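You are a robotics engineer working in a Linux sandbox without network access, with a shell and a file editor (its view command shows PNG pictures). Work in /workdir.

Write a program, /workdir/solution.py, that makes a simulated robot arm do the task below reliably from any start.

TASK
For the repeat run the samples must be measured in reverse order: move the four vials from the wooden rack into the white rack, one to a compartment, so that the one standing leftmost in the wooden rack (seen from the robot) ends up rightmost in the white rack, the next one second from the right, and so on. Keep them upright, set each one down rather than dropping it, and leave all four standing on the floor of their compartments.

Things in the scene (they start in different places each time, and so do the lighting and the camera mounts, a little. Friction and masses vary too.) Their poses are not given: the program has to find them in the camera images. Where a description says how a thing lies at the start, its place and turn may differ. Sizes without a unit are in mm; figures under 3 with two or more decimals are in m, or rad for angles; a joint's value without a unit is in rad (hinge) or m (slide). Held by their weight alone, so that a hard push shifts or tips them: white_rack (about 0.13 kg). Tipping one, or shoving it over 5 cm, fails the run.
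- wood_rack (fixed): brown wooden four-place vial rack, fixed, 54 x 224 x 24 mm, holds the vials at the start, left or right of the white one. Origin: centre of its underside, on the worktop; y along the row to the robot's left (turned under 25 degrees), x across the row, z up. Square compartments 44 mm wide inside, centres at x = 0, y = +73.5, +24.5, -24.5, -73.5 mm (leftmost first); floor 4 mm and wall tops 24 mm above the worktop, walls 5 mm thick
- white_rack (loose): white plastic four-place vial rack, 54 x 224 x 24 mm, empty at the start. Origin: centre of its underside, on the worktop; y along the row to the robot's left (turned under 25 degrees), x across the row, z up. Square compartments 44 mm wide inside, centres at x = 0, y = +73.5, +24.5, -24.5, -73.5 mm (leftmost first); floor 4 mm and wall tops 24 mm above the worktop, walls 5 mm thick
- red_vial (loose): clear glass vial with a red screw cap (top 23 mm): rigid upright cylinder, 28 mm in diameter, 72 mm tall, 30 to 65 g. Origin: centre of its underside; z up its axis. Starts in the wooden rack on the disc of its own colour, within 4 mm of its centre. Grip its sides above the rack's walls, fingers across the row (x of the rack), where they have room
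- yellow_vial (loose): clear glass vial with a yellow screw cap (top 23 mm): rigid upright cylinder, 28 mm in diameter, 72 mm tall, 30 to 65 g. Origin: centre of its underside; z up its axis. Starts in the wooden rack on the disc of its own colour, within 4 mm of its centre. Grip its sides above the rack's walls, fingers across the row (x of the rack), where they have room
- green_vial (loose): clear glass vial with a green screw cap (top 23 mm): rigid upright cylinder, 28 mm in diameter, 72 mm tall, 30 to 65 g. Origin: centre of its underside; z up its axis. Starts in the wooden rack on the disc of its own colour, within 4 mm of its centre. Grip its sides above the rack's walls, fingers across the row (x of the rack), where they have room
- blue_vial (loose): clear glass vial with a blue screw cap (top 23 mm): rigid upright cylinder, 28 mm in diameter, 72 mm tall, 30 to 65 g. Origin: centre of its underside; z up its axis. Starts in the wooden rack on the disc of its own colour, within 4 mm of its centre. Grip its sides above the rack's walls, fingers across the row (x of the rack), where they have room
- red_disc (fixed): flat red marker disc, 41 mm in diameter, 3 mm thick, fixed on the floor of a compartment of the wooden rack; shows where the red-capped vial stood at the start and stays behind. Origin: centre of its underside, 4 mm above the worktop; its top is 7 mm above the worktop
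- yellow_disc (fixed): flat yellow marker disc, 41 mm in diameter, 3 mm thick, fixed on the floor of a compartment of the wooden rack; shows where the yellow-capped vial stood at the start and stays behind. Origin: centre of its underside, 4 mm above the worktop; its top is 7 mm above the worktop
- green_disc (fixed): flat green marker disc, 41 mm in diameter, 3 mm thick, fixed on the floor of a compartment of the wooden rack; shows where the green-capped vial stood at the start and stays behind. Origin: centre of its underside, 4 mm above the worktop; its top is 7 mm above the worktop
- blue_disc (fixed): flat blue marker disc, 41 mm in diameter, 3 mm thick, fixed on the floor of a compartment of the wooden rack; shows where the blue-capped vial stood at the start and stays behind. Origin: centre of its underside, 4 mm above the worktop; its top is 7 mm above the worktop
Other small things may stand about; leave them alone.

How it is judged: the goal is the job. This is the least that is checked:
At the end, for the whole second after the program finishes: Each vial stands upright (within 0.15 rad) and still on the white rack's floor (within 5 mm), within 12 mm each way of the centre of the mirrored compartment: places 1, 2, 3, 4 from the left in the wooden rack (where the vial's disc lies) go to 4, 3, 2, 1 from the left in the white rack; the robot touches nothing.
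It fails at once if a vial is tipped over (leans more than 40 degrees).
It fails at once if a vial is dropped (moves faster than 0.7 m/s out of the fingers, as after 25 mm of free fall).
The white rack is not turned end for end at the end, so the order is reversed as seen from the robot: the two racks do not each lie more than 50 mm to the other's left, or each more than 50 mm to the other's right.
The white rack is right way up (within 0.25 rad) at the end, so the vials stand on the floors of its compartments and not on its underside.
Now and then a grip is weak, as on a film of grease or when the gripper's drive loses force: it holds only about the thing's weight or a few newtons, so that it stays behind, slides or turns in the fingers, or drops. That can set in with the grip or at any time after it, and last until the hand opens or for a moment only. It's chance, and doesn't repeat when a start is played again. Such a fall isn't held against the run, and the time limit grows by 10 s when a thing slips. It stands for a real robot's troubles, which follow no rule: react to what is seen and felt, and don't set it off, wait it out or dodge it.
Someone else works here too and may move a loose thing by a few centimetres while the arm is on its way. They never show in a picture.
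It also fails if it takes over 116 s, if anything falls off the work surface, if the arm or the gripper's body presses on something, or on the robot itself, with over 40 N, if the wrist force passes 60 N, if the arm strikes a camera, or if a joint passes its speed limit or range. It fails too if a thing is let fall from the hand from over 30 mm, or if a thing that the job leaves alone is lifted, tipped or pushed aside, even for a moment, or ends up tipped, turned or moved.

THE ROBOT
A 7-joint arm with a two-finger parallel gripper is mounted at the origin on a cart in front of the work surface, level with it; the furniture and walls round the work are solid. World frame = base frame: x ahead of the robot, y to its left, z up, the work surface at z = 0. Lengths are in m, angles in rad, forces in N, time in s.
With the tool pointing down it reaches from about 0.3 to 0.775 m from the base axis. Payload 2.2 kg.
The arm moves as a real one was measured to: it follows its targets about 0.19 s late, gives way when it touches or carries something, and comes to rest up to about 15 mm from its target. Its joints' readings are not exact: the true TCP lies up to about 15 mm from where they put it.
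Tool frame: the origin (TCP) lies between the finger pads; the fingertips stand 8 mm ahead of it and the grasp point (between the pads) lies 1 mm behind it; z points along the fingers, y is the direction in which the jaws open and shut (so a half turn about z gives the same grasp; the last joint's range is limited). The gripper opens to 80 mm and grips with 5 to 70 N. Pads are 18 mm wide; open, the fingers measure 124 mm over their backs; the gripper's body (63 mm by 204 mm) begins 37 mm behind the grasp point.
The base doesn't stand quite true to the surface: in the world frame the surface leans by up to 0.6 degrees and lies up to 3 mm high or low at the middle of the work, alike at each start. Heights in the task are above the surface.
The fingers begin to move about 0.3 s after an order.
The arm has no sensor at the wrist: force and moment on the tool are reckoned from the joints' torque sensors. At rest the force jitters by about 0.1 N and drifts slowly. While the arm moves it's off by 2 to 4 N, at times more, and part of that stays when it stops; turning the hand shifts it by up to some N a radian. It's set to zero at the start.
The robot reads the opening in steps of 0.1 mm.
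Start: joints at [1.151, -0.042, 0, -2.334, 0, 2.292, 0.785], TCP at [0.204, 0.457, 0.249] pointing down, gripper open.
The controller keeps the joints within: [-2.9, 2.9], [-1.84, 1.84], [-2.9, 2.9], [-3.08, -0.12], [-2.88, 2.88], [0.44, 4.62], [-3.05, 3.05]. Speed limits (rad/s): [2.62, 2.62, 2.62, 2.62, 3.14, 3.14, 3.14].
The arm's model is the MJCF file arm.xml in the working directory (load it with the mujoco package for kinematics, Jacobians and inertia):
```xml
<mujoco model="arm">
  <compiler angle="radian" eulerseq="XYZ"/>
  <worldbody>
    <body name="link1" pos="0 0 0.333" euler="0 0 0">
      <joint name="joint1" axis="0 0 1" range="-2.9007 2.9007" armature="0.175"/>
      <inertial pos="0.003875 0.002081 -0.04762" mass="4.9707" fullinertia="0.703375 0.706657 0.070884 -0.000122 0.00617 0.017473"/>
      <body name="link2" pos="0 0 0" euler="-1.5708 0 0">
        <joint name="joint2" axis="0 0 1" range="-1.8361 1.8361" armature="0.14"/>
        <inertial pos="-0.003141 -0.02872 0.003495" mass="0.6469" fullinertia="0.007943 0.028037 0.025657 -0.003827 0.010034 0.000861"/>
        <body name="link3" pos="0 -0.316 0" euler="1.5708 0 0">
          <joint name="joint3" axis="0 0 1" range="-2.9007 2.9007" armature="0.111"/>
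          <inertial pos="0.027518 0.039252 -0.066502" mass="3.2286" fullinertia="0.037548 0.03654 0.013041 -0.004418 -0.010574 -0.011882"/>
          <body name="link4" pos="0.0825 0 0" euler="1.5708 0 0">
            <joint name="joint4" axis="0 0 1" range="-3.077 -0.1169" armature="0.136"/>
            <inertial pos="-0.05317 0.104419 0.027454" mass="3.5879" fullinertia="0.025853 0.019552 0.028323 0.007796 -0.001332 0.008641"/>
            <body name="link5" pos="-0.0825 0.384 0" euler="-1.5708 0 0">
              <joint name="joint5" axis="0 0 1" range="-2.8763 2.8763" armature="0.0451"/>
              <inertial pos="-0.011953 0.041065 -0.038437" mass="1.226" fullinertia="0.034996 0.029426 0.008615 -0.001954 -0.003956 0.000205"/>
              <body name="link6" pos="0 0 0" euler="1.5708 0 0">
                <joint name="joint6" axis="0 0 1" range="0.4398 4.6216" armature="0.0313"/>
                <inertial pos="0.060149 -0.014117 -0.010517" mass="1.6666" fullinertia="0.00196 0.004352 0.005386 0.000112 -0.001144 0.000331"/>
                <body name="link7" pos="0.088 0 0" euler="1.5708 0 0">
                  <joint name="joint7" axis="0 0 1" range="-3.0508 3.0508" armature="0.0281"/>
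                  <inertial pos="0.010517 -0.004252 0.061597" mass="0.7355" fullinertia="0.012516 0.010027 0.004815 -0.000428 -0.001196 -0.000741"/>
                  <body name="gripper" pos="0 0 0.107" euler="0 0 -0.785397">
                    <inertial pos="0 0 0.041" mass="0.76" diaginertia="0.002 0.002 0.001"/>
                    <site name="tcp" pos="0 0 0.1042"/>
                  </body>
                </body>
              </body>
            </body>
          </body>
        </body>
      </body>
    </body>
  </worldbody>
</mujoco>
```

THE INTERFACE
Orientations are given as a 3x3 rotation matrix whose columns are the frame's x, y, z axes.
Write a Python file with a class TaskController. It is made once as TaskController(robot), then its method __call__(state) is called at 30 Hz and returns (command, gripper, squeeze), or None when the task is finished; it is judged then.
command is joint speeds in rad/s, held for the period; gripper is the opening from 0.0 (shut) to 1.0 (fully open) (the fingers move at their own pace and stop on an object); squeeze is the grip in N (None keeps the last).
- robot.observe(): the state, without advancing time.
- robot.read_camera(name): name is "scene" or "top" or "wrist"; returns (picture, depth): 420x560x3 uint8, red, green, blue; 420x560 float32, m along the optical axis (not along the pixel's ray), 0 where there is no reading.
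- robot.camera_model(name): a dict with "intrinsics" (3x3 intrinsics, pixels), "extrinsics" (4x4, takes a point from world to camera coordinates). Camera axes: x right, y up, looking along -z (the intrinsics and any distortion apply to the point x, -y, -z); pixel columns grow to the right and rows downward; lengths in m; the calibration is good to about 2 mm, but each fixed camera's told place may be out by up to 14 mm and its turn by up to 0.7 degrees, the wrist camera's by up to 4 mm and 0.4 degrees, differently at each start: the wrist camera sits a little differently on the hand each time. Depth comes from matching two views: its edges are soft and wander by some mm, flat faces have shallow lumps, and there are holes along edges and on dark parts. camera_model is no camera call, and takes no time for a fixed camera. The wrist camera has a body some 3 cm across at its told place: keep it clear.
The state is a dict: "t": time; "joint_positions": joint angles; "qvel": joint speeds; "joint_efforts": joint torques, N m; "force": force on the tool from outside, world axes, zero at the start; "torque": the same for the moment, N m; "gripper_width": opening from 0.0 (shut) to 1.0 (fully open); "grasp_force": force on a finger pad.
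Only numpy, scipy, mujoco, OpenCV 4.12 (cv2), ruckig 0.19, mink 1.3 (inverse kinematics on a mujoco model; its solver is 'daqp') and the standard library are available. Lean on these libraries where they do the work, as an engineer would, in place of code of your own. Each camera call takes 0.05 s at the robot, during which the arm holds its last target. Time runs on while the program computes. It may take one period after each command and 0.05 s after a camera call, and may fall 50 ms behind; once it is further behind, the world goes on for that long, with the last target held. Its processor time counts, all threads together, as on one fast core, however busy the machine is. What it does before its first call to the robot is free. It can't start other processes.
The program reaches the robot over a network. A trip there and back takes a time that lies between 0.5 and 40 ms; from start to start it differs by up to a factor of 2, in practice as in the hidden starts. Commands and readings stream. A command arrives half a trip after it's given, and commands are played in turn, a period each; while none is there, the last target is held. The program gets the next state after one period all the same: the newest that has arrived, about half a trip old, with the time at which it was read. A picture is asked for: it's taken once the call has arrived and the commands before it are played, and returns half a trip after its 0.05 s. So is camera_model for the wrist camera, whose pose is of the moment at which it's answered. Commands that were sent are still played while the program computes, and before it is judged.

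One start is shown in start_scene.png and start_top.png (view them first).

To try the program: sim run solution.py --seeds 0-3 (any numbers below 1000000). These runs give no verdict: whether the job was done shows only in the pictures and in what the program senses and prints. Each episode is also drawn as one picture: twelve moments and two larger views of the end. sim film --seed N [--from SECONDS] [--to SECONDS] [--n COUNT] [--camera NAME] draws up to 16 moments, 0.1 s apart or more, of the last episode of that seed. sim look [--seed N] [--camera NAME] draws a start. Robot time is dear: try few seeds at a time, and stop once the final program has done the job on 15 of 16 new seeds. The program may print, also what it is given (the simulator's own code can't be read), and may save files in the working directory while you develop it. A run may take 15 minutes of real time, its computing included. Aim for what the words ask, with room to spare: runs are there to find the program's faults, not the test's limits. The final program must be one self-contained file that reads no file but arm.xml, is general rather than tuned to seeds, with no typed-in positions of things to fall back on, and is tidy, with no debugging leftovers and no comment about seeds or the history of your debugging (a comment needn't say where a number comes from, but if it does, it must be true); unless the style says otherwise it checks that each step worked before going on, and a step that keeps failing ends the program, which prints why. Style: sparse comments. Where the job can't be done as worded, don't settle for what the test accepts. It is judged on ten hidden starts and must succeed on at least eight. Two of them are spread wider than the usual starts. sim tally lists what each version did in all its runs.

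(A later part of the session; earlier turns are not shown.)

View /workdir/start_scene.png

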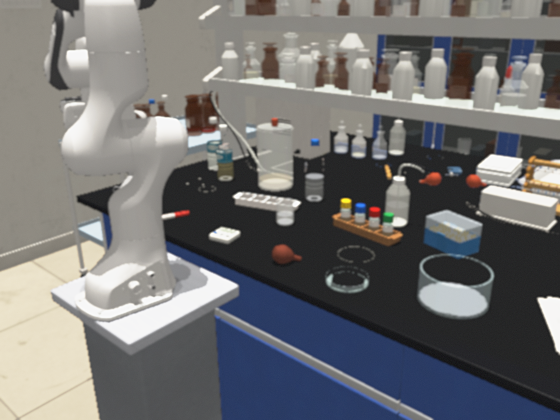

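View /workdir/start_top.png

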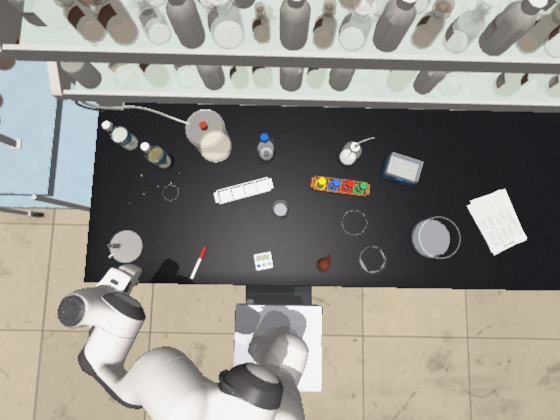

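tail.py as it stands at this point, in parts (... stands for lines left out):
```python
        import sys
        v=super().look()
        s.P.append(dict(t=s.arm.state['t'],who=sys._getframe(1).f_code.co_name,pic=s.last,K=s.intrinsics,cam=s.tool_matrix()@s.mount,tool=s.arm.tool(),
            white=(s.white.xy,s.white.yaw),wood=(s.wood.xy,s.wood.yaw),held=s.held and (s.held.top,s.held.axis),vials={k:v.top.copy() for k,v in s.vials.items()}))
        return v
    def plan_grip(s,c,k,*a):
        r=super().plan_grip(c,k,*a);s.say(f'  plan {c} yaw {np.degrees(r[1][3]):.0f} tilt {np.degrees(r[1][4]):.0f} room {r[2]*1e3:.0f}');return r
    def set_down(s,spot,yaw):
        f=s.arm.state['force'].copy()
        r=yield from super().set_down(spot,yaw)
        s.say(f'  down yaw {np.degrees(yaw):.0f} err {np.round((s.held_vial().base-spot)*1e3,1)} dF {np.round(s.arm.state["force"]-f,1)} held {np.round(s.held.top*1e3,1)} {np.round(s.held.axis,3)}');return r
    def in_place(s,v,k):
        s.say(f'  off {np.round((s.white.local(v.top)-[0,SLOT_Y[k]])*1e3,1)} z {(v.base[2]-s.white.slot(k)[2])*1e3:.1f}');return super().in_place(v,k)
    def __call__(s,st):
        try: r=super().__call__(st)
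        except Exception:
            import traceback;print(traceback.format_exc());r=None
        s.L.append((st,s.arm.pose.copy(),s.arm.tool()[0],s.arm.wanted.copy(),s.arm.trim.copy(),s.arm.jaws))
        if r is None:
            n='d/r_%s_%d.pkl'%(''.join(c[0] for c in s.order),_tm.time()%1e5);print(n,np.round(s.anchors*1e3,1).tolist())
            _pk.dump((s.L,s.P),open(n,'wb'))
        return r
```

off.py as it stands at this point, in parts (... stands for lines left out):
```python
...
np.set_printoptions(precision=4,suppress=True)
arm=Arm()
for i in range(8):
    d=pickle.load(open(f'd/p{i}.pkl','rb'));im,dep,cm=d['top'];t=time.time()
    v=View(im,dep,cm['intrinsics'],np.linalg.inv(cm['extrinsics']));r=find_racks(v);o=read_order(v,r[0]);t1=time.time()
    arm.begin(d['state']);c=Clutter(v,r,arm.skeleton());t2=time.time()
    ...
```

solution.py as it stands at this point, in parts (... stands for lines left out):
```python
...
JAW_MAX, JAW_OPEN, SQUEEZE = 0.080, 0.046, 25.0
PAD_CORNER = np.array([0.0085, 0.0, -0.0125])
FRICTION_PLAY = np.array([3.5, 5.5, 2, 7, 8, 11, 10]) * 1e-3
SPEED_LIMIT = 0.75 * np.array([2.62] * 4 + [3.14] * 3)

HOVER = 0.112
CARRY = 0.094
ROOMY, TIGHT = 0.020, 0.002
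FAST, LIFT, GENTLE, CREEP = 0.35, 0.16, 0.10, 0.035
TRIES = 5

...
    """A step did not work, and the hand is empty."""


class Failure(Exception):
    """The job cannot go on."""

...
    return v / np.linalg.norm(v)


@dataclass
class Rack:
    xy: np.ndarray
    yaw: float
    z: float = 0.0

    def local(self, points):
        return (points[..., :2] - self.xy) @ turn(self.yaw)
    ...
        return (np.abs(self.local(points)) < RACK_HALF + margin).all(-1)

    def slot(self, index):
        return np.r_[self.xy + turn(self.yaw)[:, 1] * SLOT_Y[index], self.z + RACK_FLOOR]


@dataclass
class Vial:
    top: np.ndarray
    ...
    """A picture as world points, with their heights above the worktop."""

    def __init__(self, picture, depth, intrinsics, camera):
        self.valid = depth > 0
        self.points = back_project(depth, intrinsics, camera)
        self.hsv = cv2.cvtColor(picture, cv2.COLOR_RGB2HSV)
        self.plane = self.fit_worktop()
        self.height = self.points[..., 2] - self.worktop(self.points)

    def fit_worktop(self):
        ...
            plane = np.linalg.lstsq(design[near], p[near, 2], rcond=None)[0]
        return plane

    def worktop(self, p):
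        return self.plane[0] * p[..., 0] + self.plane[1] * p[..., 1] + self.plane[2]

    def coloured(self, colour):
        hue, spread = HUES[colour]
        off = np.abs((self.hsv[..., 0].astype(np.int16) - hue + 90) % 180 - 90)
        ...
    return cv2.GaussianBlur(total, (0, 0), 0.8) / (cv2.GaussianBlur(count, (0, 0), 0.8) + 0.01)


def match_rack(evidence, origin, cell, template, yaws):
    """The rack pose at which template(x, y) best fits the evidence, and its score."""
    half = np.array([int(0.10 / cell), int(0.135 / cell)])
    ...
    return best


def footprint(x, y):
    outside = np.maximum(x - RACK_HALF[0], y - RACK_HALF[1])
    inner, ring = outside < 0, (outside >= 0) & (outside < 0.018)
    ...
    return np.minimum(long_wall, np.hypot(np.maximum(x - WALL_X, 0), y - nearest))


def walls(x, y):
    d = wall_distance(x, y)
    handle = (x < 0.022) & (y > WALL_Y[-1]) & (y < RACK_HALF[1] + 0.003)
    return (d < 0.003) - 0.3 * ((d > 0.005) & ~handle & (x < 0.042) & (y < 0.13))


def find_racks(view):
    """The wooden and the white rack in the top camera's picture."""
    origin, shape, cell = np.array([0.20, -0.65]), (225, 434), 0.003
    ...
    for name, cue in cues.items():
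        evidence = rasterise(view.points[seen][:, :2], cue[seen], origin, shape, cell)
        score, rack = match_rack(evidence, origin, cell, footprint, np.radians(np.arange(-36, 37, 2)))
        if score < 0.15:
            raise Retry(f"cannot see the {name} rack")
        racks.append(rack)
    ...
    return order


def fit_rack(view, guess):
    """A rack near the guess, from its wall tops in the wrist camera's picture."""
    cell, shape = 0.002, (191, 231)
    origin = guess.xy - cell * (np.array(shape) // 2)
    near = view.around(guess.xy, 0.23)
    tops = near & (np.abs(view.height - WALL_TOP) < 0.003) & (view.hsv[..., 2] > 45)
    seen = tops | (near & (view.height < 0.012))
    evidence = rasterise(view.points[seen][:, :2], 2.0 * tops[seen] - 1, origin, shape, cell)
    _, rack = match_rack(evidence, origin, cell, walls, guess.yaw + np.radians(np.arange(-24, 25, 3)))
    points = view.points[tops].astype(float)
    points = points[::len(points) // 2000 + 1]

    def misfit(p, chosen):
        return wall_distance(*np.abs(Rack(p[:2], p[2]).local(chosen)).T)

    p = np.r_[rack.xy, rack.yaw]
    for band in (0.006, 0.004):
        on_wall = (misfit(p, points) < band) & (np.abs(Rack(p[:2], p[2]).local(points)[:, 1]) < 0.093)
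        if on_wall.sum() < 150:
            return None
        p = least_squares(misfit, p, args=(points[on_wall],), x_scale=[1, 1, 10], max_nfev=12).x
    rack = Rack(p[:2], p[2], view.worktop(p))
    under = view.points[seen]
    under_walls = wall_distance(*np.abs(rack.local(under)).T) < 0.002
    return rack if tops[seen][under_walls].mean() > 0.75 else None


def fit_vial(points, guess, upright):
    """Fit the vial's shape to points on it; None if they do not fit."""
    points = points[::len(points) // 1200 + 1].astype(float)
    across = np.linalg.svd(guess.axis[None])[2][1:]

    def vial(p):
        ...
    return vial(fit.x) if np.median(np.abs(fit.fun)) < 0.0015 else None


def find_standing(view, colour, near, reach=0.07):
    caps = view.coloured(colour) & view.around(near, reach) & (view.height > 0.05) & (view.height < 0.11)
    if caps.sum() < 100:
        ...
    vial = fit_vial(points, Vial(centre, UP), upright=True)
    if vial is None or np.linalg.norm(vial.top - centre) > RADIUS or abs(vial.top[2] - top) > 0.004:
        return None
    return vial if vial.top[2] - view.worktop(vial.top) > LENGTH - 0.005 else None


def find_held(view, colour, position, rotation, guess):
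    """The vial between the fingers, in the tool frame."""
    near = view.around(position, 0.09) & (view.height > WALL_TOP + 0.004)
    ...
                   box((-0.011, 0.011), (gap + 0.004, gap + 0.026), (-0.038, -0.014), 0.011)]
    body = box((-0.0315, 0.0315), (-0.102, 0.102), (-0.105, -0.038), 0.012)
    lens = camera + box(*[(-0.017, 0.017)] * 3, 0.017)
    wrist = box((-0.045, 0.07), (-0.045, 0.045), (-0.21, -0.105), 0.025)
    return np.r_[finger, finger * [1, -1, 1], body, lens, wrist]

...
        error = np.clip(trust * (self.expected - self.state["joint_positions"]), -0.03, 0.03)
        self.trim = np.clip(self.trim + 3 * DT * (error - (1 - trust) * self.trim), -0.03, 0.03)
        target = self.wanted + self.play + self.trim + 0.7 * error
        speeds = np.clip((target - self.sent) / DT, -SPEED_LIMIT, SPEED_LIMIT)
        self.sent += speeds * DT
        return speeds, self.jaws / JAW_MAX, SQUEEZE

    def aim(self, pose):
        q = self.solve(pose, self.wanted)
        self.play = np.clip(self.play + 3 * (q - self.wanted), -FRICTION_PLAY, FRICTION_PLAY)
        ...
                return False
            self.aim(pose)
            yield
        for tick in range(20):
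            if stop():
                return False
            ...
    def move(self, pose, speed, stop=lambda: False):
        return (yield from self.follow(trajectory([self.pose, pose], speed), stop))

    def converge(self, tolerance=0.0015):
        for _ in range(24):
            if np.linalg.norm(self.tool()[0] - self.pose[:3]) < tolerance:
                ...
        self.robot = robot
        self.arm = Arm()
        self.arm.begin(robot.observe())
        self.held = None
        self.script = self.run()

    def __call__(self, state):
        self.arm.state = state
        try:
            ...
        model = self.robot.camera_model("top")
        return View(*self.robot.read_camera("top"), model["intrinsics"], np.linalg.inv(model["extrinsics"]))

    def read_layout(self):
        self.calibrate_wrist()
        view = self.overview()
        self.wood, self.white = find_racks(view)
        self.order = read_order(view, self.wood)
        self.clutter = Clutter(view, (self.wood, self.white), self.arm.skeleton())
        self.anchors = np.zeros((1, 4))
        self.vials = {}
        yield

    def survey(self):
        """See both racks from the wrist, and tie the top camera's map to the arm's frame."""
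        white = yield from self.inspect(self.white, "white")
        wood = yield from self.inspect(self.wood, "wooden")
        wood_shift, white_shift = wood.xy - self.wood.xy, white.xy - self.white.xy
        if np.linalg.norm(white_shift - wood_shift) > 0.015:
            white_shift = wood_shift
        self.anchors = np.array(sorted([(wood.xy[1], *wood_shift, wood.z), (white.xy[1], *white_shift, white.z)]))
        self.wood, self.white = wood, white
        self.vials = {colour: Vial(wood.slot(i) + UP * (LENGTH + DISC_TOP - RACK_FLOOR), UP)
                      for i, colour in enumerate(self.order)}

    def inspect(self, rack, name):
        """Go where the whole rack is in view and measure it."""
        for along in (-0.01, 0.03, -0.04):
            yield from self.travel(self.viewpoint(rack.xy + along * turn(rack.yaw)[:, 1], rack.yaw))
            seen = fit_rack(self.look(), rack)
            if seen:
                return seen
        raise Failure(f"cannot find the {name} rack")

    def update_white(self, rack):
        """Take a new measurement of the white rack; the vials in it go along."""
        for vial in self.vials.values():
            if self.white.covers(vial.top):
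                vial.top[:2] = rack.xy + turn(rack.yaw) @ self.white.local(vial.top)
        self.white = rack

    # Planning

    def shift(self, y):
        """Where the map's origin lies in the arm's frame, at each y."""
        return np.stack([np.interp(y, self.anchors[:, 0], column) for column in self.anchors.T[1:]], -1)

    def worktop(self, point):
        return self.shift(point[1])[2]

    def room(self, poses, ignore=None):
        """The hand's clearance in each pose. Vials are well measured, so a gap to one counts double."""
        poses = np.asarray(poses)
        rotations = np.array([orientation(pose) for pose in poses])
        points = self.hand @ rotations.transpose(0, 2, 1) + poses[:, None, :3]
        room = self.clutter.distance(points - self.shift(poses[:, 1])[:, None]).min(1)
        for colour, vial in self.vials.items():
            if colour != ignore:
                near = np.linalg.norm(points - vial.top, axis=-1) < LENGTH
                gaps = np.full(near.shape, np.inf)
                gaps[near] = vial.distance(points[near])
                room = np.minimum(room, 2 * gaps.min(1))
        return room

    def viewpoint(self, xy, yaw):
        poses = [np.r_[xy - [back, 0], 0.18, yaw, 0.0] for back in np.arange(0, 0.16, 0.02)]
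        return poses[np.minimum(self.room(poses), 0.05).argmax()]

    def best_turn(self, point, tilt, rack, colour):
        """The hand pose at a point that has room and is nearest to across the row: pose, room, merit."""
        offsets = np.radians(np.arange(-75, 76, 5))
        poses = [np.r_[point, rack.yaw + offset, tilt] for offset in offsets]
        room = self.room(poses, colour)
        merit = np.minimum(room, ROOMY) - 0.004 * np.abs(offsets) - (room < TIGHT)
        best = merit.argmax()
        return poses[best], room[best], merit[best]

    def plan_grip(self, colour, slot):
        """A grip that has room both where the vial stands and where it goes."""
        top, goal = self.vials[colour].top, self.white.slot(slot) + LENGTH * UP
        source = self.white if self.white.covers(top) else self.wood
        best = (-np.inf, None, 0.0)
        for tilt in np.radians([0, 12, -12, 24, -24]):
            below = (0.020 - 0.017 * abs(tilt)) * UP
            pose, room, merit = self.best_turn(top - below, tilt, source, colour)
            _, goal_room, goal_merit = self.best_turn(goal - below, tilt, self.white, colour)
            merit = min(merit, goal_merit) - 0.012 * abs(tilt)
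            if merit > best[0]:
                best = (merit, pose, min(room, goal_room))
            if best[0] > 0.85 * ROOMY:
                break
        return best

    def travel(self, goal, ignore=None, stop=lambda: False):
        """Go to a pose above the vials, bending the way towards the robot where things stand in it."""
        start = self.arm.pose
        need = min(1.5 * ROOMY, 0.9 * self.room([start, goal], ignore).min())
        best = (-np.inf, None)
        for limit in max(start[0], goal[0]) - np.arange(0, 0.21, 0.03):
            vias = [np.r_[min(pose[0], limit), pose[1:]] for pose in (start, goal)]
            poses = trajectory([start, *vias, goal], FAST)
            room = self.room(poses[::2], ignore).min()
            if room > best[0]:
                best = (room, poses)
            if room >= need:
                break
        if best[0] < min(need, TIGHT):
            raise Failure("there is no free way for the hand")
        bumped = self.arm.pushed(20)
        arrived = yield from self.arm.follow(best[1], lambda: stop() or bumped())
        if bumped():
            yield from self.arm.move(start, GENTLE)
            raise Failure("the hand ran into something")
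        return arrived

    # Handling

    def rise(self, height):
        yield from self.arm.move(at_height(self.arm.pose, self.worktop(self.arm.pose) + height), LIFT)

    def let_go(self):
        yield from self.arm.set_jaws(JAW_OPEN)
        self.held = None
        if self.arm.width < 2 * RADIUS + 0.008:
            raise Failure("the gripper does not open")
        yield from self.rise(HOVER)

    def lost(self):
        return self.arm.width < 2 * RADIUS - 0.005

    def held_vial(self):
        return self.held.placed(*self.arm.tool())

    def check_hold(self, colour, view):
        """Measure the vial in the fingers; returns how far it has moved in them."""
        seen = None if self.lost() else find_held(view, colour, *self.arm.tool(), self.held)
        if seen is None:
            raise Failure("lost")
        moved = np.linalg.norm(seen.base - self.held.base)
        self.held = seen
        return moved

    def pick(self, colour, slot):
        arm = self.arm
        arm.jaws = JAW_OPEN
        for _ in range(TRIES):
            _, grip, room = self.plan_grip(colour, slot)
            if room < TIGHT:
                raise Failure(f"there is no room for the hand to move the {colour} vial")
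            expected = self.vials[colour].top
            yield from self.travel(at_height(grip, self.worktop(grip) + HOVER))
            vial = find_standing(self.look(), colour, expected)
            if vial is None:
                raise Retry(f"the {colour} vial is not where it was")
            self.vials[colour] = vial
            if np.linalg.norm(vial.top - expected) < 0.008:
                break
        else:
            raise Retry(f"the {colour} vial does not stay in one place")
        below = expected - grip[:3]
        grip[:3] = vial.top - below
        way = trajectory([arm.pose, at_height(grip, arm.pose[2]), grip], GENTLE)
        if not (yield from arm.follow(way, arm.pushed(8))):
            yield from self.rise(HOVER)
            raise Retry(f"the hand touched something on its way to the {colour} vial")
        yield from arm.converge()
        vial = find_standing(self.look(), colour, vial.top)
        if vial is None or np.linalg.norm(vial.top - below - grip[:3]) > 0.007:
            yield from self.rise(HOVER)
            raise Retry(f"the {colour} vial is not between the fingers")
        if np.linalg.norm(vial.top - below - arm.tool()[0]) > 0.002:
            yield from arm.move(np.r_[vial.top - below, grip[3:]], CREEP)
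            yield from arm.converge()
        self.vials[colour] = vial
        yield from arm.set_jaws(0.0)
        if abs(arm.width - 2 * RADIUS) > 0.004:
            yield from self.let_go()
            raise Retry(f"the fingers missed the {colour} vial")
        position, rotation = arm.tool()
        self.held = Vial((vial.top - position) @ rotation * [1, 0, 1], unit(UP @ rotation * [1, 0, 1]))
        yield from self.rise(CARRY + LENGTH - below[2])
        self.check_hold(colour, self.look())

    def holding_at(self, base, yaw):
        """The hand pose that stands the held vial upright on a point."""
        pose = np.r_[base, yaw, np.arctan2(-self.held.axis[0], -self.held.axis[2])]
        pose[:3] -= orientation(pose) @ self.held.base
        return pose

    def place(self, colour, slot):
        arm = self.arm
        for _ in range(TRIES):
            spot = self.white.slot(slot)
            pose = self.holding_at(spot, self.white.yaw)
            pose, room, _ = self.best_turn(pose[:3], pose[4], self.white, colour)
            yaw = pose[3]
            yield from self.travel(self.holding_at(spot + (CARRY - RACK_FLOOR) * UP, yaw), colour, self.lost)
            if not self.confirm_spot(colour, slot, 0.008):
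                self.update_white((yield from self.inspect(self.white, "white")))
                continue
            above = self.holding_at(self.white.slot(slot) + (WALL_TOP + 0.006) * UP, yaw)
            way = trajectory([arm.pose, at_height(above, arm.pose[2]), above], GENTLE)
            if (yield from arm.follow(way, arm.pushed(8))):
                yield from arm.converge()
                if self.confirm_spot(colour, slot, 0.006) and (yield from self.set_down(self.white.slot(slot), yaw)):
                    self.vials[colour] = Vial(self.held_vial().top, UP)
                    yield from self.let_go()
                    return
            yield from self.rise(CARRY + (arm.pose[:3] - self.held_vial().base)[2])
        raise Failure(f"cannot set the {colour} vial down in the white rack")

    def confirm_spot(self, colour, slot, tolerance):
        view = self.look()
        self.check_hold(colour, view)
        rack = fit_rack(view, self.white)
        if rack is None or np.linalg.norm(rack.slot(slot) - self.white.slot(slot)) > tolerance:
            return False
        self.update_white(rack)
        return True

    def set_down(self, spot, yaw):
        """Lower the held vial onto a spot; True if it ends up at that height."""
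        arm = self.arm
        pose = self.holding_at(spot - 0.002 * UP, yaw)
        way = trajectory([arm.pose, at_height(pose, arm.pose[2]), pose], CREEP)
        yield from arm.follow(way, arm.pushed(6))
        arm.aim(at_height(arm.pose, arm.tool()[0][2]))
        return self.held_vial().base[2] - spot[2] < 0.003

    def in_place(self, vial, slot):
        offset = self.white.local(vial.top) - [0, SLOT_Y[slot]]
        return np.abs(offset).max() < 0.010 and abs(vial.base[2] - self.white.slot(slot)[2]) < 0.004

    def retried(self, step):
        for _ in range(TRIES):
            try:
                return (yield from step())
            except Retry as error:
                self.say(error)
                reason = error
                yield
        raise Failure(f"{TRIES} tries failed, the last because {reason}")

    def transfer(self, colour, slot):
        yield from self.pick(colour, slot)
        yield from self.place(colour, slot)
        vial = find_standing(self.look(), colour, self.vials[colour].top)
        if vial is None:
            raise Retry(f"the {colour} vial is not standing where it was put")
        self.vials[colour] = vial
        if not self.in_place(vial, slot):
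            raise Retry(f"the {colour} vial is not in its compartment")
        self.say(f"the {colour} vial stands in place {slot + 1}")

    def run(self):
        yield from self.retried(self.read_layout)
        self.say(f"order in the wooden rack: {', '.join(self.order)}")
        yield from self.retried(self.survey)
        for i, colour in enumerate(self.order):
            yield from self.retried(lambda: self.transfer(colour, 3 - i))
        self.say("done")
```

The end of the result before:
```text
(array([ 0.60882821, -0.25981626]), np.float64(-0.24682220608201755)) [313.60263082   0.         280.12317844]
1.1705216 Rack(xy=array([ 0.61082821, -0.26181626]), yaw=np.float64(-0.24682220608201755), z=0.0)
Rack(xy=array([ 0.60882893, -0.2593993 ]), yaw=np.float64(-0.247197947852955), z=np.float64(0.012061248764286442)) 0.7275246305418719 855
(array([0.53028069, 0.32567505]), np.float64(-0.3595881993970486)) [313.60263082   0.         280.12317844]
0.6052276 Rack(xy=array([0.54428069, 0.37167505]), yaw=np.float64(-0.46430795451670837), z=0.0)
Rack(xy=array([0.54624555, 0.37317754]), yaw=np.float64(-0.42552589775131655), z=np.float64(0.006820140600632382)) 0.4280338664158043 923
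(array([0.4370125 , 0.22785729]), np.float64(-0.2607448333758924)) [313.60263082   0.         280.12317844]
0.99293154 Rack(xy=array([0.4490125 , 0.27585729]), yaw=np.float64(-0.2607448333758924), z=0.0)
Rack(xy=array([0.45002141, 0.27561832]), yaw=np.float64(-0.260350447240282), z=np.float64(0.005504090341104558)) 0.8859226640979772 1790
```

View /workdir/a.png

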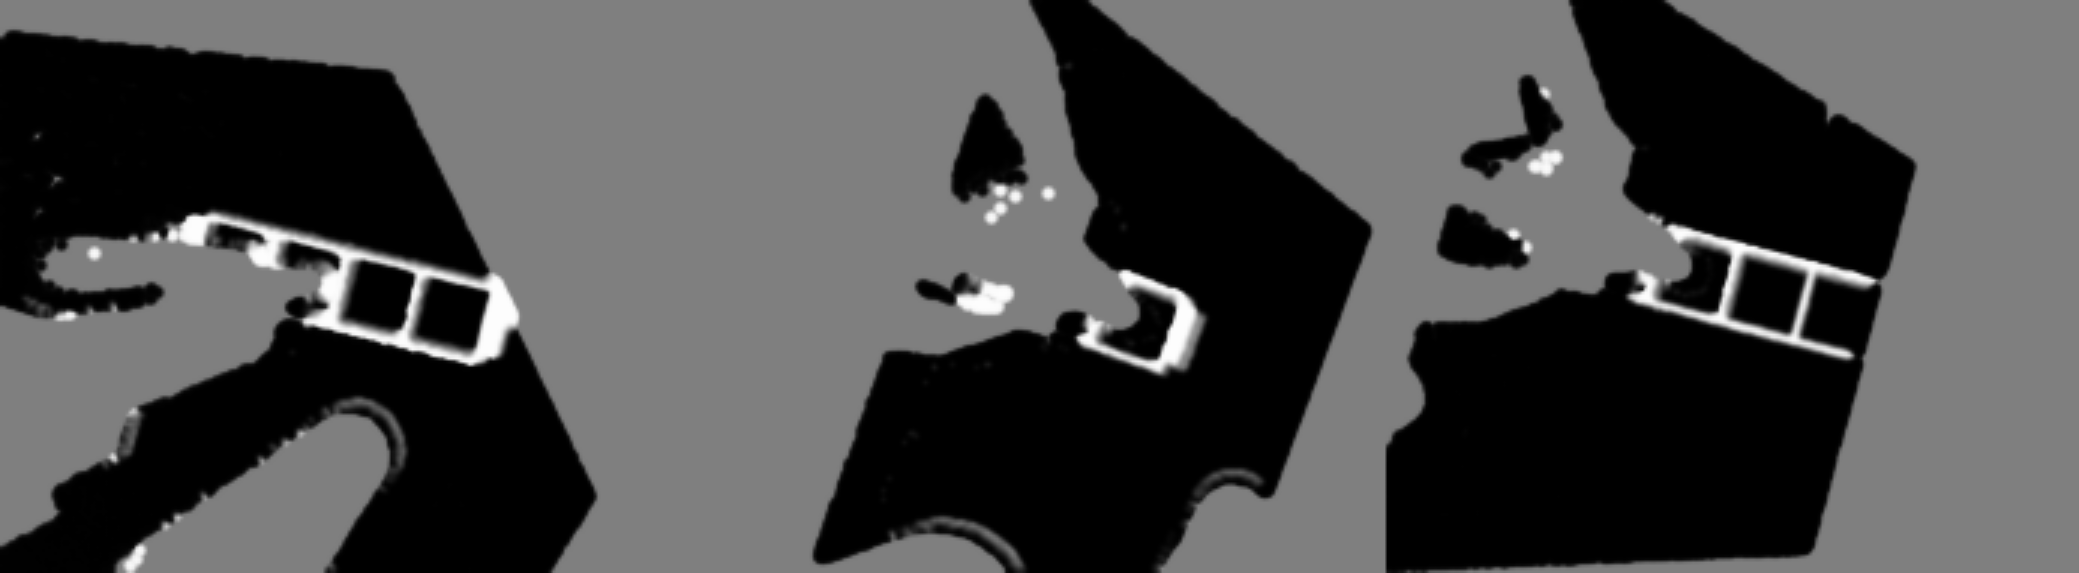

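```bash
cd /workdir; python - <<'E'
s=open('solution.py').read()
def rep(a,b):
    global s
    assert s.count(a)==1,a
    s=s.replace(a,b)
def between(a,b,new):
    global s
    i=s.index(a);j=s.index(b,i) if b else len(s)
    s=s[:i]+new+s[j:]
rep("SPEED_LIMIT = 0.75 * np.array([2.62] * 4 + [3.14] * 3)","SPEED_LIMIT = np.array([2.62] * 4 + [3.14] * 3)")
rep("HOVER = 0.112\nCARRY = 0.094\n","HOVER = 0.112  # height of the empty hand over the worktop\nCARRY = 0.094  # height of a carried vial's base\n")
rep("ROOMY, TIGHT = 0.020, 0.002\n","ROOMY, TIGHT = 0.020, 0.002  # clearances: wanted, least\n")
rep('''class Failure(Exception):''','''class Astray(Retry):
    """The vial has to be looked for."""


class Failure(Exception):''')
rep("    z: float = 0.0\n","    plane: tuple = (0.0, 0.0, 0.0)\n")
rep('''        return np.r_[self.xy + turn(self.yaw)[:, 1] * SLOT_Y[index], self.z + RACK_FLOOR]
''','''        xy = self.xy + turn(self.yaw)[:, 1] * SLOT_Y[index]
        return np.r_[xy, plane_z(self.plane, xy) + RACK_FLOOR]

    def distance(self, points):
        beside = np.maximum(np.abs(self.local(points)) - RACK_HALF, 0)
        above = np.maximum(points[..., 2] - plane_z(self.plane, points) - WALL_TOP, 0)
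        return np.hypot(np.linalg.norm(beside, axis=-1), above)
''')
rep('''@dataclass
class Rack:''','''def plane_z(plane, p):
    return plane[0] * p[..., 0] + plane[1] * p[..., 1] + plane[2]


@dataclass
class Rack:''')
rep('''    def worktop(self, p):
        return self.plane[0] * p[..., 0] + self.plane[1] * p[..., 1] + self.plane[2]

''','')
rep("self.points[..., 2] - self.worktop(self.points)","self.points[..., 2] - plane_z(self.plane, self.points)")
rep("view.worktop(vial.top)","plane_z(view.plane, vial.top)")
between("def match_rack","def footprint",'''def match_rack(evidence, origin, cell, template, yaws, guess=None):
    """Score and pose of the best fit of template(x, y) to the evidence; a near tie goes to the guess."""
    half = np.array([int(0.10 / cell), int(0.135 / cell)])
    grid = (np.moveaxis(np.indices(2 * half + 1), 0, -1) - half) * cell
    centres = origin + (np.moveaxis(np.indices(evidence.shape - 2 * half), 0, -1) + half) * cell
    favour = 1 + 0.15 * (np.linalg.norm(centres - guess.xy, axis=-1) < 0.012) if guess else 1
    best = (-np.inf, None)
    for yaw in yaws:
        local = np.abs(grid @ turn(yaw))
        pattern = template(local[..., 0], local[..., 1]).astype(np.float32)
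        scores = favour * cv2.matchTemplate(evidence, pattern, cv2.TM_CCORR) / pattern[pattern > 0].sum()
        peak = np.unravel_index(scores.argmax(), scores.shape)
        if scores[peak] > best[0]:
            best = (scores[peak], Rack(centres[peak], yaw))
    return best


''')
between("def walls(","def find_racks",'''def walls(x, y):
    handle = (x < 0.017) & (y > WALL_Y[-1]) & (y < RACK_HALF[1] - 0.003)
    return (wall_distance(x, y) < 0.0025) | handle


''')
rep("score < 0.15","score < 0.08")
between("def fit_rack","def fit_vial",'''def fit_rack(view, guess):
    """A rack near the guess, from its wall tops in the wrist camera's picture; None if not made out."""
    cell, shape = 0.002, (191, 231)
    origin = guess.xy - cell * (np.array(shape) // 2)
    near = view.around(guess.xy, 0.23)
    tops = near & (np.abs(view.height - WALL_TOP) < 0.003) & (view.hsv[..., 2] > 45)
    seen = tops | (near & (view.height < 0.006))
    evidence = rasterise(view.points[seen][:, :2], 2.0 * tops[seen] - 1, origin, shape, cell)
    score, rack = match_rack(evidence, origin, cell, walls, guess.yaw + np.radians(np.arange(-24, 25, 3)), guess)
    points = view.points[tops].astype(float)
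    points = points[::len(points) // 2000 + 1]

    def misfit(p, chosen):
        return wall_distance(*np.abs(Rack(p[:2], p[2]).local(chosen)).T)

    p = np.r_[rack.xy, rack.yaw]
    for band in (0.006, 0.004):
        on_wall = (misfit(p, points) < band) & (np.abs(Rack(p[:2], p[2]).local(points)[:, 1]) < 0.093)
        if on_wall.sum() < 150:
            return None
        p = least_squares(misfit, p, args=(points[on_wall],), x_scale=[1, 1, 10], max_nfev=12).x
    rack = Rack(p[:2], p[2], view.plane)
    cells = origin + cell * np.moveaxis(np.indices(shape), 0, -1)
    under_walls = evidence[walls(*np.moveaxis(np.abs(rack.local(cells)), -1, 0))]
    return rack if score > 0.12 and (under_walls > 0.3).sum() > 3 * (under_walls < -0.3).sum() else None


''')
rep('''def find_held(''','''def find_fallen(view, colour, near, reach):
    """A vial that lies or leans: try directions from its cap, then fit the best."""
    raised = view.valid & (view.height > 0.010) & (view.height < 0.11)
    caps = raised & view.coloured(colour) & view.around(near, reach)
    _, labels, stats, _ = cv2.connectedComponentsWithStats(caps.astype(np.uint8))
    sizes = stats[1:, cv2.CC_STAT_AREA]
    if not (sizes >= 150).any():
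        return None
    cap = view.points[labels == 1 + sizes.argmax()]
    middle = cap.mean(0) - 0.009 * unit(view.eye - cap.mean(0))
    points = view.points[raised & view.around(middle, LENGTH)]
    points = points[::len(points) // 2500 + 1]
    axes = [np.r_[np.sin(lean) * np.cos(heading), np.sin(lean) * np.sin(heading), np.cos(lean)]
            for lean in np.radians([25, 45, 60, 75, 90]) for heading in np.radians(np.arange(0, 360, 10))]
    vial = max((Vial(middle + axis * CAP / 2, axis) for axis in axes),
               key=lambda v: (np.abs(v.distance(points)) < 0.004).sum())
    for band in (0.007, 0.003):
        vial = vial and fit_vial(points[np.abs(vial.distance(points)) < band], vial, upright=False)
    if vial is None or np.median(np.abs(vial.distance(cap))) > 0.002:
        return None
    # The shape alone can slide along its axis; the cap's ends pin it.
    ends = np.percentile((cap - vial.top) @ vial.axis, [3, 97])
    vial.top = vial.top + vial.axis * (ends.mean() + CAP / 2)
    return vial if np.linalg.norm(vial.top - middle) < CAP else None


def find_vial(view, colour, near, reach=0.07):
    return find_standing(view, colour, near, reach) or find_fallen(view, colour, near, reach)


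def find_held(''')
rep("def find_standing(view, colour, near, reach=0.07):","def find_standing(view, colour, near, reach):")
rep("        self.valid = depth > 0\n","        self.valid = depth > 0\n        self.eye = camera[:3, 3]\n")
rep("    points = points[::len(points) // 1200 + 1].astype(float)\n","    if len(points) < 50:\n        return None\n    points = points[::len(points) // 1200 + 1].astype(float)\n")
rep("(-0.21, -0.105), 0.025)","(-0.28, -0.105), 0.025)")
rep("-SPEED_LIMIT, SPEED_LIMIT)","-0.7 * SPEED_LIMIT, 0.7 * SPEED_LIMIT)")
between("    def aim(self","        for tick in range(20)",'''    def can_reach(self, pose):
        q = self.wanted
        for step in np.linspace(self.pose, pose, 12):
            q = self.solve(step, q, steps=3)
        return np.linalg.norm(self.reach.compute_error(self.config)) < 0.003

    def aim(self, pose):
        """Head for a pose close by, in as many periods as the joints need."""
        goal = self.solve(pose, self.wanted)
        periods = int(np.abs((goal - self.wanted) / (0.6 * SPEED_LIMIT * DT)).max()) + 1
        self.pose = pose
        for q in np.linspace(self.wanted, goal, periods + 1)[1:]:
            self.play = np.clip(self.play + 3 * (q - self.wanted), -FRICTION_PLAY, FRICTION_PLAY)
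            self.wanted = q
            yield

    def halt(self):
        """Stop pressing on: stay where the hand is."""
        yield from self.aim(np.r_[self.tool()[0], self.pose[3:]])

    def follow(self, poses, stop=lambda: False):
        """False if stop() cut the move short."""
        for pose in poses:
            if stop():
                return False
            yield from self.aim(pose)
''')
rep("tolerance=0.0015","tolerance=0.002")
rep('''    def converge(''','''    def descend(self, pose, speed, force):
        """Line up over a pose and go down to it; False if a force stops the hand first."""
        way = trajectory([self.pose, at_height(pose, self.pose[2]), pose], speed)
        arrived = yield from self.follow(way, self.pushed(force))
        if not arrived:
            yield from self.halt()
        return arrived

    def converge(''')
rep("        self.held = None\n        self.script","        self.home = self.arm.pose\n        self.held = None\n        self.script")
between("    def read_layout",None,'''    def read_layout(self):
        self.calibrate_wrist()
        view = self.overview()
        self.racks = dict(zip(("wooden", "white"), find_racks(view)))
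        self.order = read_order(view, self.racks["wooden"])
        self.clutter = Clutter(view, self.racks.values(), self.arm.skeleton())
        self.first_view = view
        self.anchors = np.zeros((1, 4))
        self.vials = {}
        yield

    def survey(self):
        """See both racks from the wrist, and tie the top camera's map to the arm's frame."""
        mapped = dict(self.racks)
        yield from self.inspect("white")
        yield from self.inspect("wooden")
        shifts = {name: rack.xy - mapped[name].xy for name, rack in self.racks.items()}
        if np.linalg.norm(shifts["white"] - shifts["wooden"]) > 0.012:
            shifts["white"] = shifts["wooden"]
        self.anchors = np.array(sorted((rack.xy[1], *shifts[name], plane_z(rack.plane, rack.xy))
                                       for name, rack in self.racks.items()))
        for i, colour in enumerate(self.order):
            self.vials[colour] = Vial(self.racks["wooden"].slot(i) + UP * (LENGTH + DISC_TOP - RACK_FLOOR), UP)

    def inspect(self, name):
        """Go where the whole rack is in view and measure it; returns that view."""
        rack = self.racks[name]
        for along in (-0.01, 0.03, -0.04):
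            yield from self.travel(self.viewpoint(rack.xy + along * turn(rack.yaw)[:, 1], rack.yaw))
            view = self.look()
            seen = fit_rack(view, rack)
            if seen:
                self.update_rack(name, seen)
                return view
        raise Failure(f"cannot find the {name} rack")

    def update_rack(self, name, rack):
        """Take a new measurement of a rack; the vials in it go along."""
        old, self.racks[name] = self.racks[name], rack
        for vial in self.vials.values():
            if old.covers(vial.top):
                vial.top[:2] = rack.xy + turn(rack.yaw) @ old.local(vial.top)

    def search(self, colour):
        """Find a vial that is not where it should be: under the hand, or else with the top camera."""
        self.vials.pop(colour, None)
        yield from self.let_go()
        yield from self.arm.wait(0.5)
        vial = find_standing(self.look(), colour, self.arm.pose, 0.12)
        if vial is None:
            yield from self.travel(self.home)
            place = self.spot_cap(colour)
            yield from self.travel(self.viewpoint(place - [0, 0.03], 0.0))
            vial = find_vial(self.look(), colour, place, 0.05)
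        if vial is None:
            raise Astray(f"cannot make out how the {colour} vial lies")
        self.vials[colour] = vial
        self.say(f"found the {colour} vial, leaning {np.degrees(vial.lean):.0f} degrees")

    def spot_cap(self, colour):
        view = self.overview()
        known = ndimage.binary_dilation(self.first_view.coloured(colour), iterations=2)
        in_wood = self.racks["wooden"].covers(view.points + self.shift(self.racks["wooden"].xy[1]), 0.005)
        caps = view.coloured(colour) & np.where(in_wood, view.height > 0.03, ~known & (view.height > 0.005))
        labels, count = ndimage.label(caps & (view.height < 0.11))
        sizes = np.bincount(labels.ravel())[1:]
        if count == 0 or sizes.max() < 8:
            raise Astray(f"cannot see the {colour} vial")
        place = np.median(view.points[labels == 1 + sizes.argmax()], axis=0)
        return (place + self.shift(place[1]))[:2]

    # Planning

    def shift(self, y):
        """Where the map's origin lies in the arm's frame, at each y."""
        return np.stack([np.interp(y, self.anchors[:, 0], column) for column in self.anchors.T[1:]], -1)

    def worktop(self, point):
        return self.shift(point[1])[2]

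    def room(self, poses, ignore=None):
        """The hand's clearance in each pose. Gaps to what the wrist camera has measured count double."""
        poses = np.asarray(poses)
        rotations = np.array([orientation(pose) for pose in poses])
        points = self.hand @ rotations.transpose(0, 2, 1) + poses[:, None, :3]
        on_map = points - self.shift(poses[:, 1])[:, None]
        low = on_map[..., 2] < HOVER
        things = [*self.racks.values(), *(vial for colour, vial in self.vials.items() if colour != ignore)]
        gaps = on_map[..., 2].copy()
        for thing in things:
            gaps[low] = np.minimum(gaps[low], thing.distance(points[low]))
        return np.minimum(self.clutter.distance(on_map), 2 * gaps).min(1)

    def viewpoint(self, xy, yaw):
        poses = [np.r_[xy - [back, 0], 0.18, yaw, 0.0] for back in np.arange(0, 0.16, 0.02)]
        return poses[np.minimum(self.room(poses), 0.05).argmax()]

    def best_turn(self, point, tilt, rack, colour):
        """The hand pose at a point that has room and is nearest to across the row: merit, pose, room."""
        offsets = np.radians(np.arange(-75, 76, 5))
        poses = [np.r_[point, rack.yaw + offset, tilt] for offset in offsets]
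        room = self.room(poses, colour)
        merit = np.minimum(room, ROOMY) - 0.004 * np.abs(offsets) - (room < TIGHT)
        best = merit.argmax()
        return merit[best], poses[best], room[best]

    def plan_grip(self, colour, slot):
        """A grip with room both where the vial stands and where it goes, and that room."""
        vial, white = self.vials[colour], self.racks["white"]
        if vial.lean > 0.2:
            return self.plan_righting(colour)
        source = white if white.covers(vial.top) else self.racks["wooden"]
        best = (-np.inf, None, 0.0)
        for tilt in np.radians([0, 12, -12, 24, -24]):
            below = (0.020 - 0.017 * abs(tilt)) * UP
            merit, pose, room = self.best_turn(vial.top - below, tilt, source, colour)
            goal_merit, _, goal_room = self.best_turn(white.slot(slot) + LENGTH * UP - below, tilt, white, colour)
            merit = min(merit, goal_merit) - 0.012 * abs(tilt)
            if merit > best[0]:
                best = (merit, pose, min(room, goal_room))
            if best[0] > 0.85 * ROOMY:
                break
        return best[1:]

    def plan_righting(self, colour):
        """A grip on a fallen vial that shares the turn to upright between picking up and setting down."""
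        vial = self.vials[colour]
        point = vial.top - 0.014 * vial.axis + 0.003 * UP
        middle = np.arctan2(point[1], point[0]) - np.pi / 4
        poses = []
        for skew in np.radians([0, 10, -10]):
            for share in (0.5, 0.42, 0.6):
                for side in (-1, 1):
                    yaw = np.arctan2(-side * vial.axis[0], side * vial.axis[1]) + skew
                    yaw = middle + (yaw - middle + np.pi) % (2 * np.pi) - np.pi
                    poses.append(np.r_[point, yaw, side * share * vial.lean])
        room = self.room(poses, colour)
        for need in (0.007, TIGHT):
            for pose, clearance in zip(poses, room):
                if clearance >= need and self.arm.can_reach(pose):
                    return pose, clearance
        return poses[0], 0.0

    def travel(self, goal, ignore=None):
        """Go to a pose above the vials, bending the way towards the robot where things stand in it."""
        start = self.arm.pose
        need = min(1.5 * ROOMY, 0.9 * self.room([start, goal], ignore).min())
        best = (-np.inf, None)
        for lift in (0.0, 0.06):
            for limit in max(start[0], goal[0]) - np.arange(0, 0.21, 0.03):
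                if best[0] >= need or (limit < 0.33 and best[1] is not None):
                    break
                vias = [np.r_[min(pose[0], limit), pose[1], pose[2] + lift, pose[3:]] for pose in (start, goal)]
                poses = trajectory([start, *vias, goal], FAST)
                room = self.room(poses[::2], ignore).min()
                if room > best[0]:
                    best = (room, poses)
        if best[0] < min(need, TIGHT):
            raise Failure("there is no free way for the hand")
        bumped = self.arm.pushed(20)
        if not (yield from self.arm.follow(best[1], lambda: bumped() or self.lost())):
            if self.lost():
                raise Astray("the vial slipped out of the fingers")
            yield from self.arm.halt()
            raise Failure("the hand ran into something")

    # Handling

    def rise(self, height, stop=lambda: False):
        z = max(self.worktop(self.arm.pose) + height, self.arm.pose[2])
        return (yield from self.arm.move(at_height(self.arm.pose, z), LIFT, stop))

    def let_go(self):
        yield from self.arm.set_jaws(JAW_OPEN)
        self.held = None
        if self.arm.width < 2 * RADIUS + 0.008:
            raise Failure("the gripper does not open")
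        yield from self.rise(HOVER)

    def lost(self):
        return self.held is not None and self.arm.width < 2 * RADIUS - 0.005

    def weak(self):
        return self.arm.state["grasp_force"] < 0.5 * SQUEEZE

    def held_vial(self):
        return self.held.placed(*self.arm.tool())

    def carry_height(self):
        return CARRY + np.linalg.norm(self.held.base)

    def check_hold(self, colour, view):
        """Measure the vial in the fingers; returns how far it has moved in them."""
        if self.lost():
            raise Astray(f"the {colour} vial slipped out of the fingers")
        seen = find_held(view, colour, *self.arm.tool(), self.held)
        if seen is None:
            self.say(f"the {colour} vial is felt between the fingers but not made out")
            return 0.0
        moved = np.linalg.norm(seen.base - self.held.base)
        self.held = seen
        return moved

    def approach(self, colour, slot):
        """Bring the open fingers round the vial's cap."""
        arm = self.arm
        arm.jaws = JAW_OPEN
        grip, room = self.plan_grip(colour, slot)
        if room < TIGHT:
            raise Failure(f"there is no room for the hand to move the {colour} vial")
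        planned = self.vials[colour]
        offset = grip[:3] - planned.top

        def aim_at_vial():
            vial = find_vial(self.look(), colour, planned.top)
            if vial is None:
                raise Astray(f"the {colour} vial is not where it was")
            self.vials[colour] = vial
            if np.linalg.norm(vial.top - planned.top) > 0.010 or vial.axis @ planned.axis < 0.97:
                raise Retry(f"the {colour} vial has moved")
            return np.r_[vial.top + offset, grip[3:]]

        yield from self.travel(at_height(grip, self.worktop(grip) + HOVER))
        if not (yield from arm.descend(aim_at_vial(), GENTLE, 8)):
            raise Retry(f"the hand touched something on its way to the {colour} vial")
        yield from arm.converge()
        grip = aim_at_vial()
        if np.linalg.norm(grip[:3] - arm.tool()[0]) > 0.0025:
            yield from arm.move(grip, CREEP)
            yield from arm.converge()

    def pick(self, colour):
        arm, vial = self.arm, self.vials[colour]
        yield from arm.set_jaws(0.0)
        if abs(arm.width - 2 * RADIUS) > 0.004 or self.weak():
            raise Retry(f"no firm grip on the {colour} vial")
        position, rotation = arm.tool()
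        self.held = Vial((vial.top - position) @ rotation * [1, 0, 1], unit(vial.axis @ rotation * [1, 0, 1]))
        standing = vial.lean < 0.2
        firm = yield from self.rise(self.carry_height(), lambda: standing and self.weak())
        if not firm:
            yield from arm.halt()
            yield from arm.wait(0.3)
        slid = self.check_hold(colour, self.look()) > 0.006
        if standing and (slid or not firm):
            if self.held_vial().base[2] > vial.base[2] + 0.03:
                yield from arm.descend(self.holding_at(vial.base + 0.015 * UP, arm.pose[3]), LIFT, 8)
            if (yield from self.set_down(colour, vial.base)):
                raise Retry(f"the grip on the {colour} vial was weak; it is back down for a new one")
            yield from self.rise(self.carry_height())

    def holding_at(self, base, yaw):
        """The hand pose that stands the held vial upright on a point."""
        pose = np.r_[base, yaw, np.arctan2(-self.held.axis[0], -self.held.axis[2])]
        pose[:3] -= orientation(pose) @ self.held.base
        return pose

    def place(self, colour, name, slot):
        """Stand the held vial in a compartment; False if the hand has no room there."""
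        arm = self.arm

        def over_slot(height):
            return self.holding_at(self.racks[name].slot(slot) + (height - RACK_FLOOR) * UP, yaw)

        def rack_stayed(tolerance, if_unseen):
            view = self.look()
            self.check_hold(colour, view)
            rack = fit_rack(view, self.racks[name])
            if rack is None:
                return if_unseen
            if np.linalg.norm(rack.slot(slot) - self.racks[name].slot(slot)) > tolerance:
                return False
            self.update_rack(name, rack)
            return True

        for attempt in range(TRIES):
            pose = self.holding_at(self.racks[name].slot(slot), self.racks[name].yaw)
            _, pose, room = self.best_turn(pose[:3], pose[4], self.racks[name], colour)
            if room < TIGHT:
                return False
            yaw = pose[3]
            yield from self.travel(over_slot(CARRY), colour)
            if rack_stayed(0.008, attempt > 0) and (yield from arm.descend(over_slot(WALL_TOP + 0.010), GENTLE, 8)):
                yield from arm.converge()
                if rack_stayed(0.006, True) and (yield from self.set_down(colour, self.racks[name].slot(slot))):
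                    self.vials[colour] = Vial(self.held_vial().top, UP)
                    yield from self.let_go()
                    return True
            self.say(f"the {name} rack is not as expected; looking again")
            yield from self.rise(self.carry_height())
            yield from self.inspect(name)
        raise Failure(f"cannot set the {colour} vial down in the {name} rack")

    def set_down(self, colour, spot):
        """Lower the held vial onto a spot; True once it is seen to be at that height."""
        for _ in range(2):
            yield from self.arm.descend(self.holding_at(spot - 0.0015 * UP, self.arm.pose[3]), CREEP, 6)
            yield from self.arm.halt()
            self.check_hold(colour, self.look())
            if self.held_vial().base[2] - spot[2] < 0.0025:
                return True
        return False

    def in_place(self, colour, slot):
        vial, white = self.vials[colour], self.racks["white"]
        offset = white.local(vial.top) - [0, SLOT_Y[slot]]
        return vial.lean < 0.1 and np.abs(offset).max() < 0.010 and abs(vial.base[2] - white.slot(slot)[2]) < 0.004

    def transfer(self, colour, slot):
        try:
            if colour not in self.vials:
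                yield from self.search(colour)
            if not self.in_place(colour, slot):
                yield from self.approach(colour, slot)
                yield from self.pick(colour)
                if not (yield from self.place(colour, "white", slot)):
                    if (yield from self.place(colour, "wooden", self.order.index(colour))):
                        raise Retry(f"no room at the white rack with this grip on the {colour} vial")
                    raise Failure(f"there is no room to set the {colour} vial down")
                self.vials[colour] = find_standing(self.look(), colour, self.vials[colour].top, 0.07)
                if self.vials[colour] is None:
                    raise Astray(f"the {colour} vial is not standing where it was put")
                if not self.in_place(colour, slot):
                    raise Retry(f"the {colour} vial is not in its compartment")
        except Retry as error:
            if isinstance(error, Astray):
                self.vials.pop(colour, None)
            yield from self.let_go()
            raise
        self.say(f"the {colour} vial stands in place {slot + 1}")

    def review(self):
        """Look the white rack over; returns the colours that are not in their places."""
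        view = yield from self.inspect("white")
        wrong = []
        for i, colour in enumerate(self.order):
            vial = find_standing(view, colour, self.racks["white"].xy, 0.12)
            if vial:
                self.vials[colour] = vial
            else:
                del self.vials[colour]
            if not (vial and self.in_place(colour, 3 - i)):
                wrong.append(colour)
        return wrong

    def retried(self, step, *args):
        for _ in range(TRIES):
            try:
                return (yield from step(*args))
            except Retry as error:
                self.say(error)
                reason = error
                yield
        raise Failure(f"{TRIES} tries failed, the last with: {reason}")

    def run(self):
        yield from self.retried(self.read_layout)
        self.say(f"order in the wooden rack: {', '.join(self.order)}")
        yield from self.retried(self.survey)
        to_do = self.order
        for _ in range(3):
            for colour in to_do:
                yield from self.retried(self.transfer, colour, 3 - self.order.index(colour))
            to_do = yield from self.retried(self.review)
            if not to_do:
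                self.say("all four vials stand in the white rack in reverse order")
                return
        raise Failure(f"not in place after three rounds: {', '.join(to_do)}")
''')
open('solution.py','w').write(s)
t=open('tail.py').read()
t=t.replace("white=(s.white.xy,s.white.yaw),wood=(s.wood.xy,s.wood.yaw)","white=(s.racks['white'].xy,s.racks['white'].yaw),wood=(s.racks['wooden'].xy,s.racks['wooden'].yaw)")
i=t.index("    def plan_grip");j=t.index("    def __call__")
t=t[:i]+'''    def plan_grip(s,c,k,*a):
        r=super().plan_grip(c,k,*a)
        if r[1]<.02 or r[0][4]: s.say(f'  plan {c} yaw {np.degrees(r[0][3]):.0f} tilt {np.degrees(r[0][4]):.0f} room {r[1]*1e3:.0f}')
        return r
    def set_down(s,c,spot):
        r=yield from super().set_down(c,spot)
        s.notes.append(np.round((s.held_vial().base-spot)*1e3,1).tolist());return r
    notes=[]
'''+t[j:].replace(".tolist())\n            _pk",".tolist(),s.notes,[np.round((s.racks['white'].local(s.vials[c].top)-[0,SLOT_Y[3-i]])*1e3).tolist() for i,c in enumerate(s.order) if c in s.vials])\n            _pk")
open('tail.py','w').write(t)
E
cat > chk.py <<'E'
import pickle,glob,numpy as np,time
from solution import *
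import solution
mr=solution.match_rack;sc=[0]
def m(*a):
    r=mr(*a);sc[0]=r[0];return r
solution.match_rack=m
rng=np.random.default_rng(0)
for f in sorted(glob.glob('d/r_*')):
    L,P=pickle.load(open(f,'rb'));o=[]
    for p in P[2:]:
        if p['who'] not in('confirm_spot','inspect','rack_stayed'):continue
        v=View(*p['pic'],p['K'],p['cam']);g=Rack(*p['white']);r=fit_rack(v,g);s=sc[0]
        a=rng.uniform(0,7);r2=fit_rack(v,Rack(g.xy+rng.uniform(.015,.04)*np.r_[np.cos(a),np.sin(a)],g.yaw+rng.uniform(-.15,.15)))
        d=lambda r:'None' if r is None else '%.1f'%(np.linalg.norm(r.xy-g.xy)*1e3)
        o.append('%s:%s/%s(%.2f)'%('L' if p['tool'][0][2]<.13 else 'H',d(r),d(r2),s))
    print(f,*o)
for i in range(8):
    d=pickle.load(open(f'd/p{i}.pkl','rb'));im,dep,cm=d['top'];S=[]
    solution.match_rack=lambda *a:(S.append((r:=mr(*a))[0]),r)[1]
    find_racks(View(im,dep,cm['intrinsics'],np.linalg.inv(cm['extrinsics'])));print(np.round(S,2),end='')
E
python chk.py
```

```text
d/r_bgyr_18318.pkl H:1.5/1.5(0.50) L:1.8/1.8(0.44) H:1.2/1.2(0.74) L:1.4/1.4(0.55) H:0.4/0.4(0.75) H:0.5/0.5(0.61) H:1.7/1.7(0.76) H:0.4/0.4(0.59) H:2.0/2.0(0.75) H:0.3/0.3(0.61) H:2.1/2.1(0.74) H:0.3/0.3(0.58) H:1.9/1.9(0.75) H:0.3/0.3(0.59)
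d/r_gbyr_18334.pkl H:1.5/1.5(0.49) L:0.1/0.1(0.43) H:0.6/0.6(0.57) L:0.5/48.5(0.38) H:0.8/0.8(0.49) L:0.4/0.4(0.48) H:0.9/1.0(0.37) L:0.9/0.4(0.30) H:0.8/0.8(0.39) L:1.1/1.3(0.32) H:0.1/0.1(0.38) L:1.5/1.2(0.32) H:0.1/0.1(0.38) L:1.5/1.0(0.31) H:0.2/0.2(0.36) L:0.8/0.9(0.31)
d/r_rbyg_18312.pkl H:1.2/1.2(0.57) L:0.5/0.5(0.42) H:0.1/0.1(0.62) L:0.6/49.5(0.38) H:0.7/0.7(0.62) L:0.6/49.3(0.42) H:1.0/1.0(0.51) L:0.3/0.3(0.53) H:0.4/0.4(0.37) L:1.4/1.4(0.35)
d/r_rgyb_17869.pkl H:1.8/1.8(0.65) L:2.0/2.0(0.45) H:1.8/1.8(0.56) L:1.2/1.2(0.44) H:1.4/1.4(0.67) L:1.6/1.6(0.42) H:1.7/1.7(0.63) L:1.3/1.3(0.44) H:1.4/1.4(0.67) L:1.4/1.4(0.42)
d/r_rgyb_18215.pkl H:1.2/1.2(0.55) L:1.6/1.6(0.44) H:0.8/0.8(0.68) L:1.2/50.0(0.42) H:0.4/0.4(0.49) L:1.0/1.0(0.52) H:0.5/0.6(0.38) L:0.9/1.0(0.35)
d/r_rybg_18314.pkl H:2.0/2.0(0.78) L:1.1/1.1(0.78) H:1.9/1.9(0.64) L:0.9/49.8(0.41) H:0.7/0.7(0.50) L:0.6/0.6(0.53) H:0.7/0.7(0.41) L:0.4/0.5(0.33)
[0.38 0.64][0.36 0.55][0.4  0.61][0.35 0.62][0.41 0.61][0.37 0.59][0.35 0.49][0.37 0.6 ]
```

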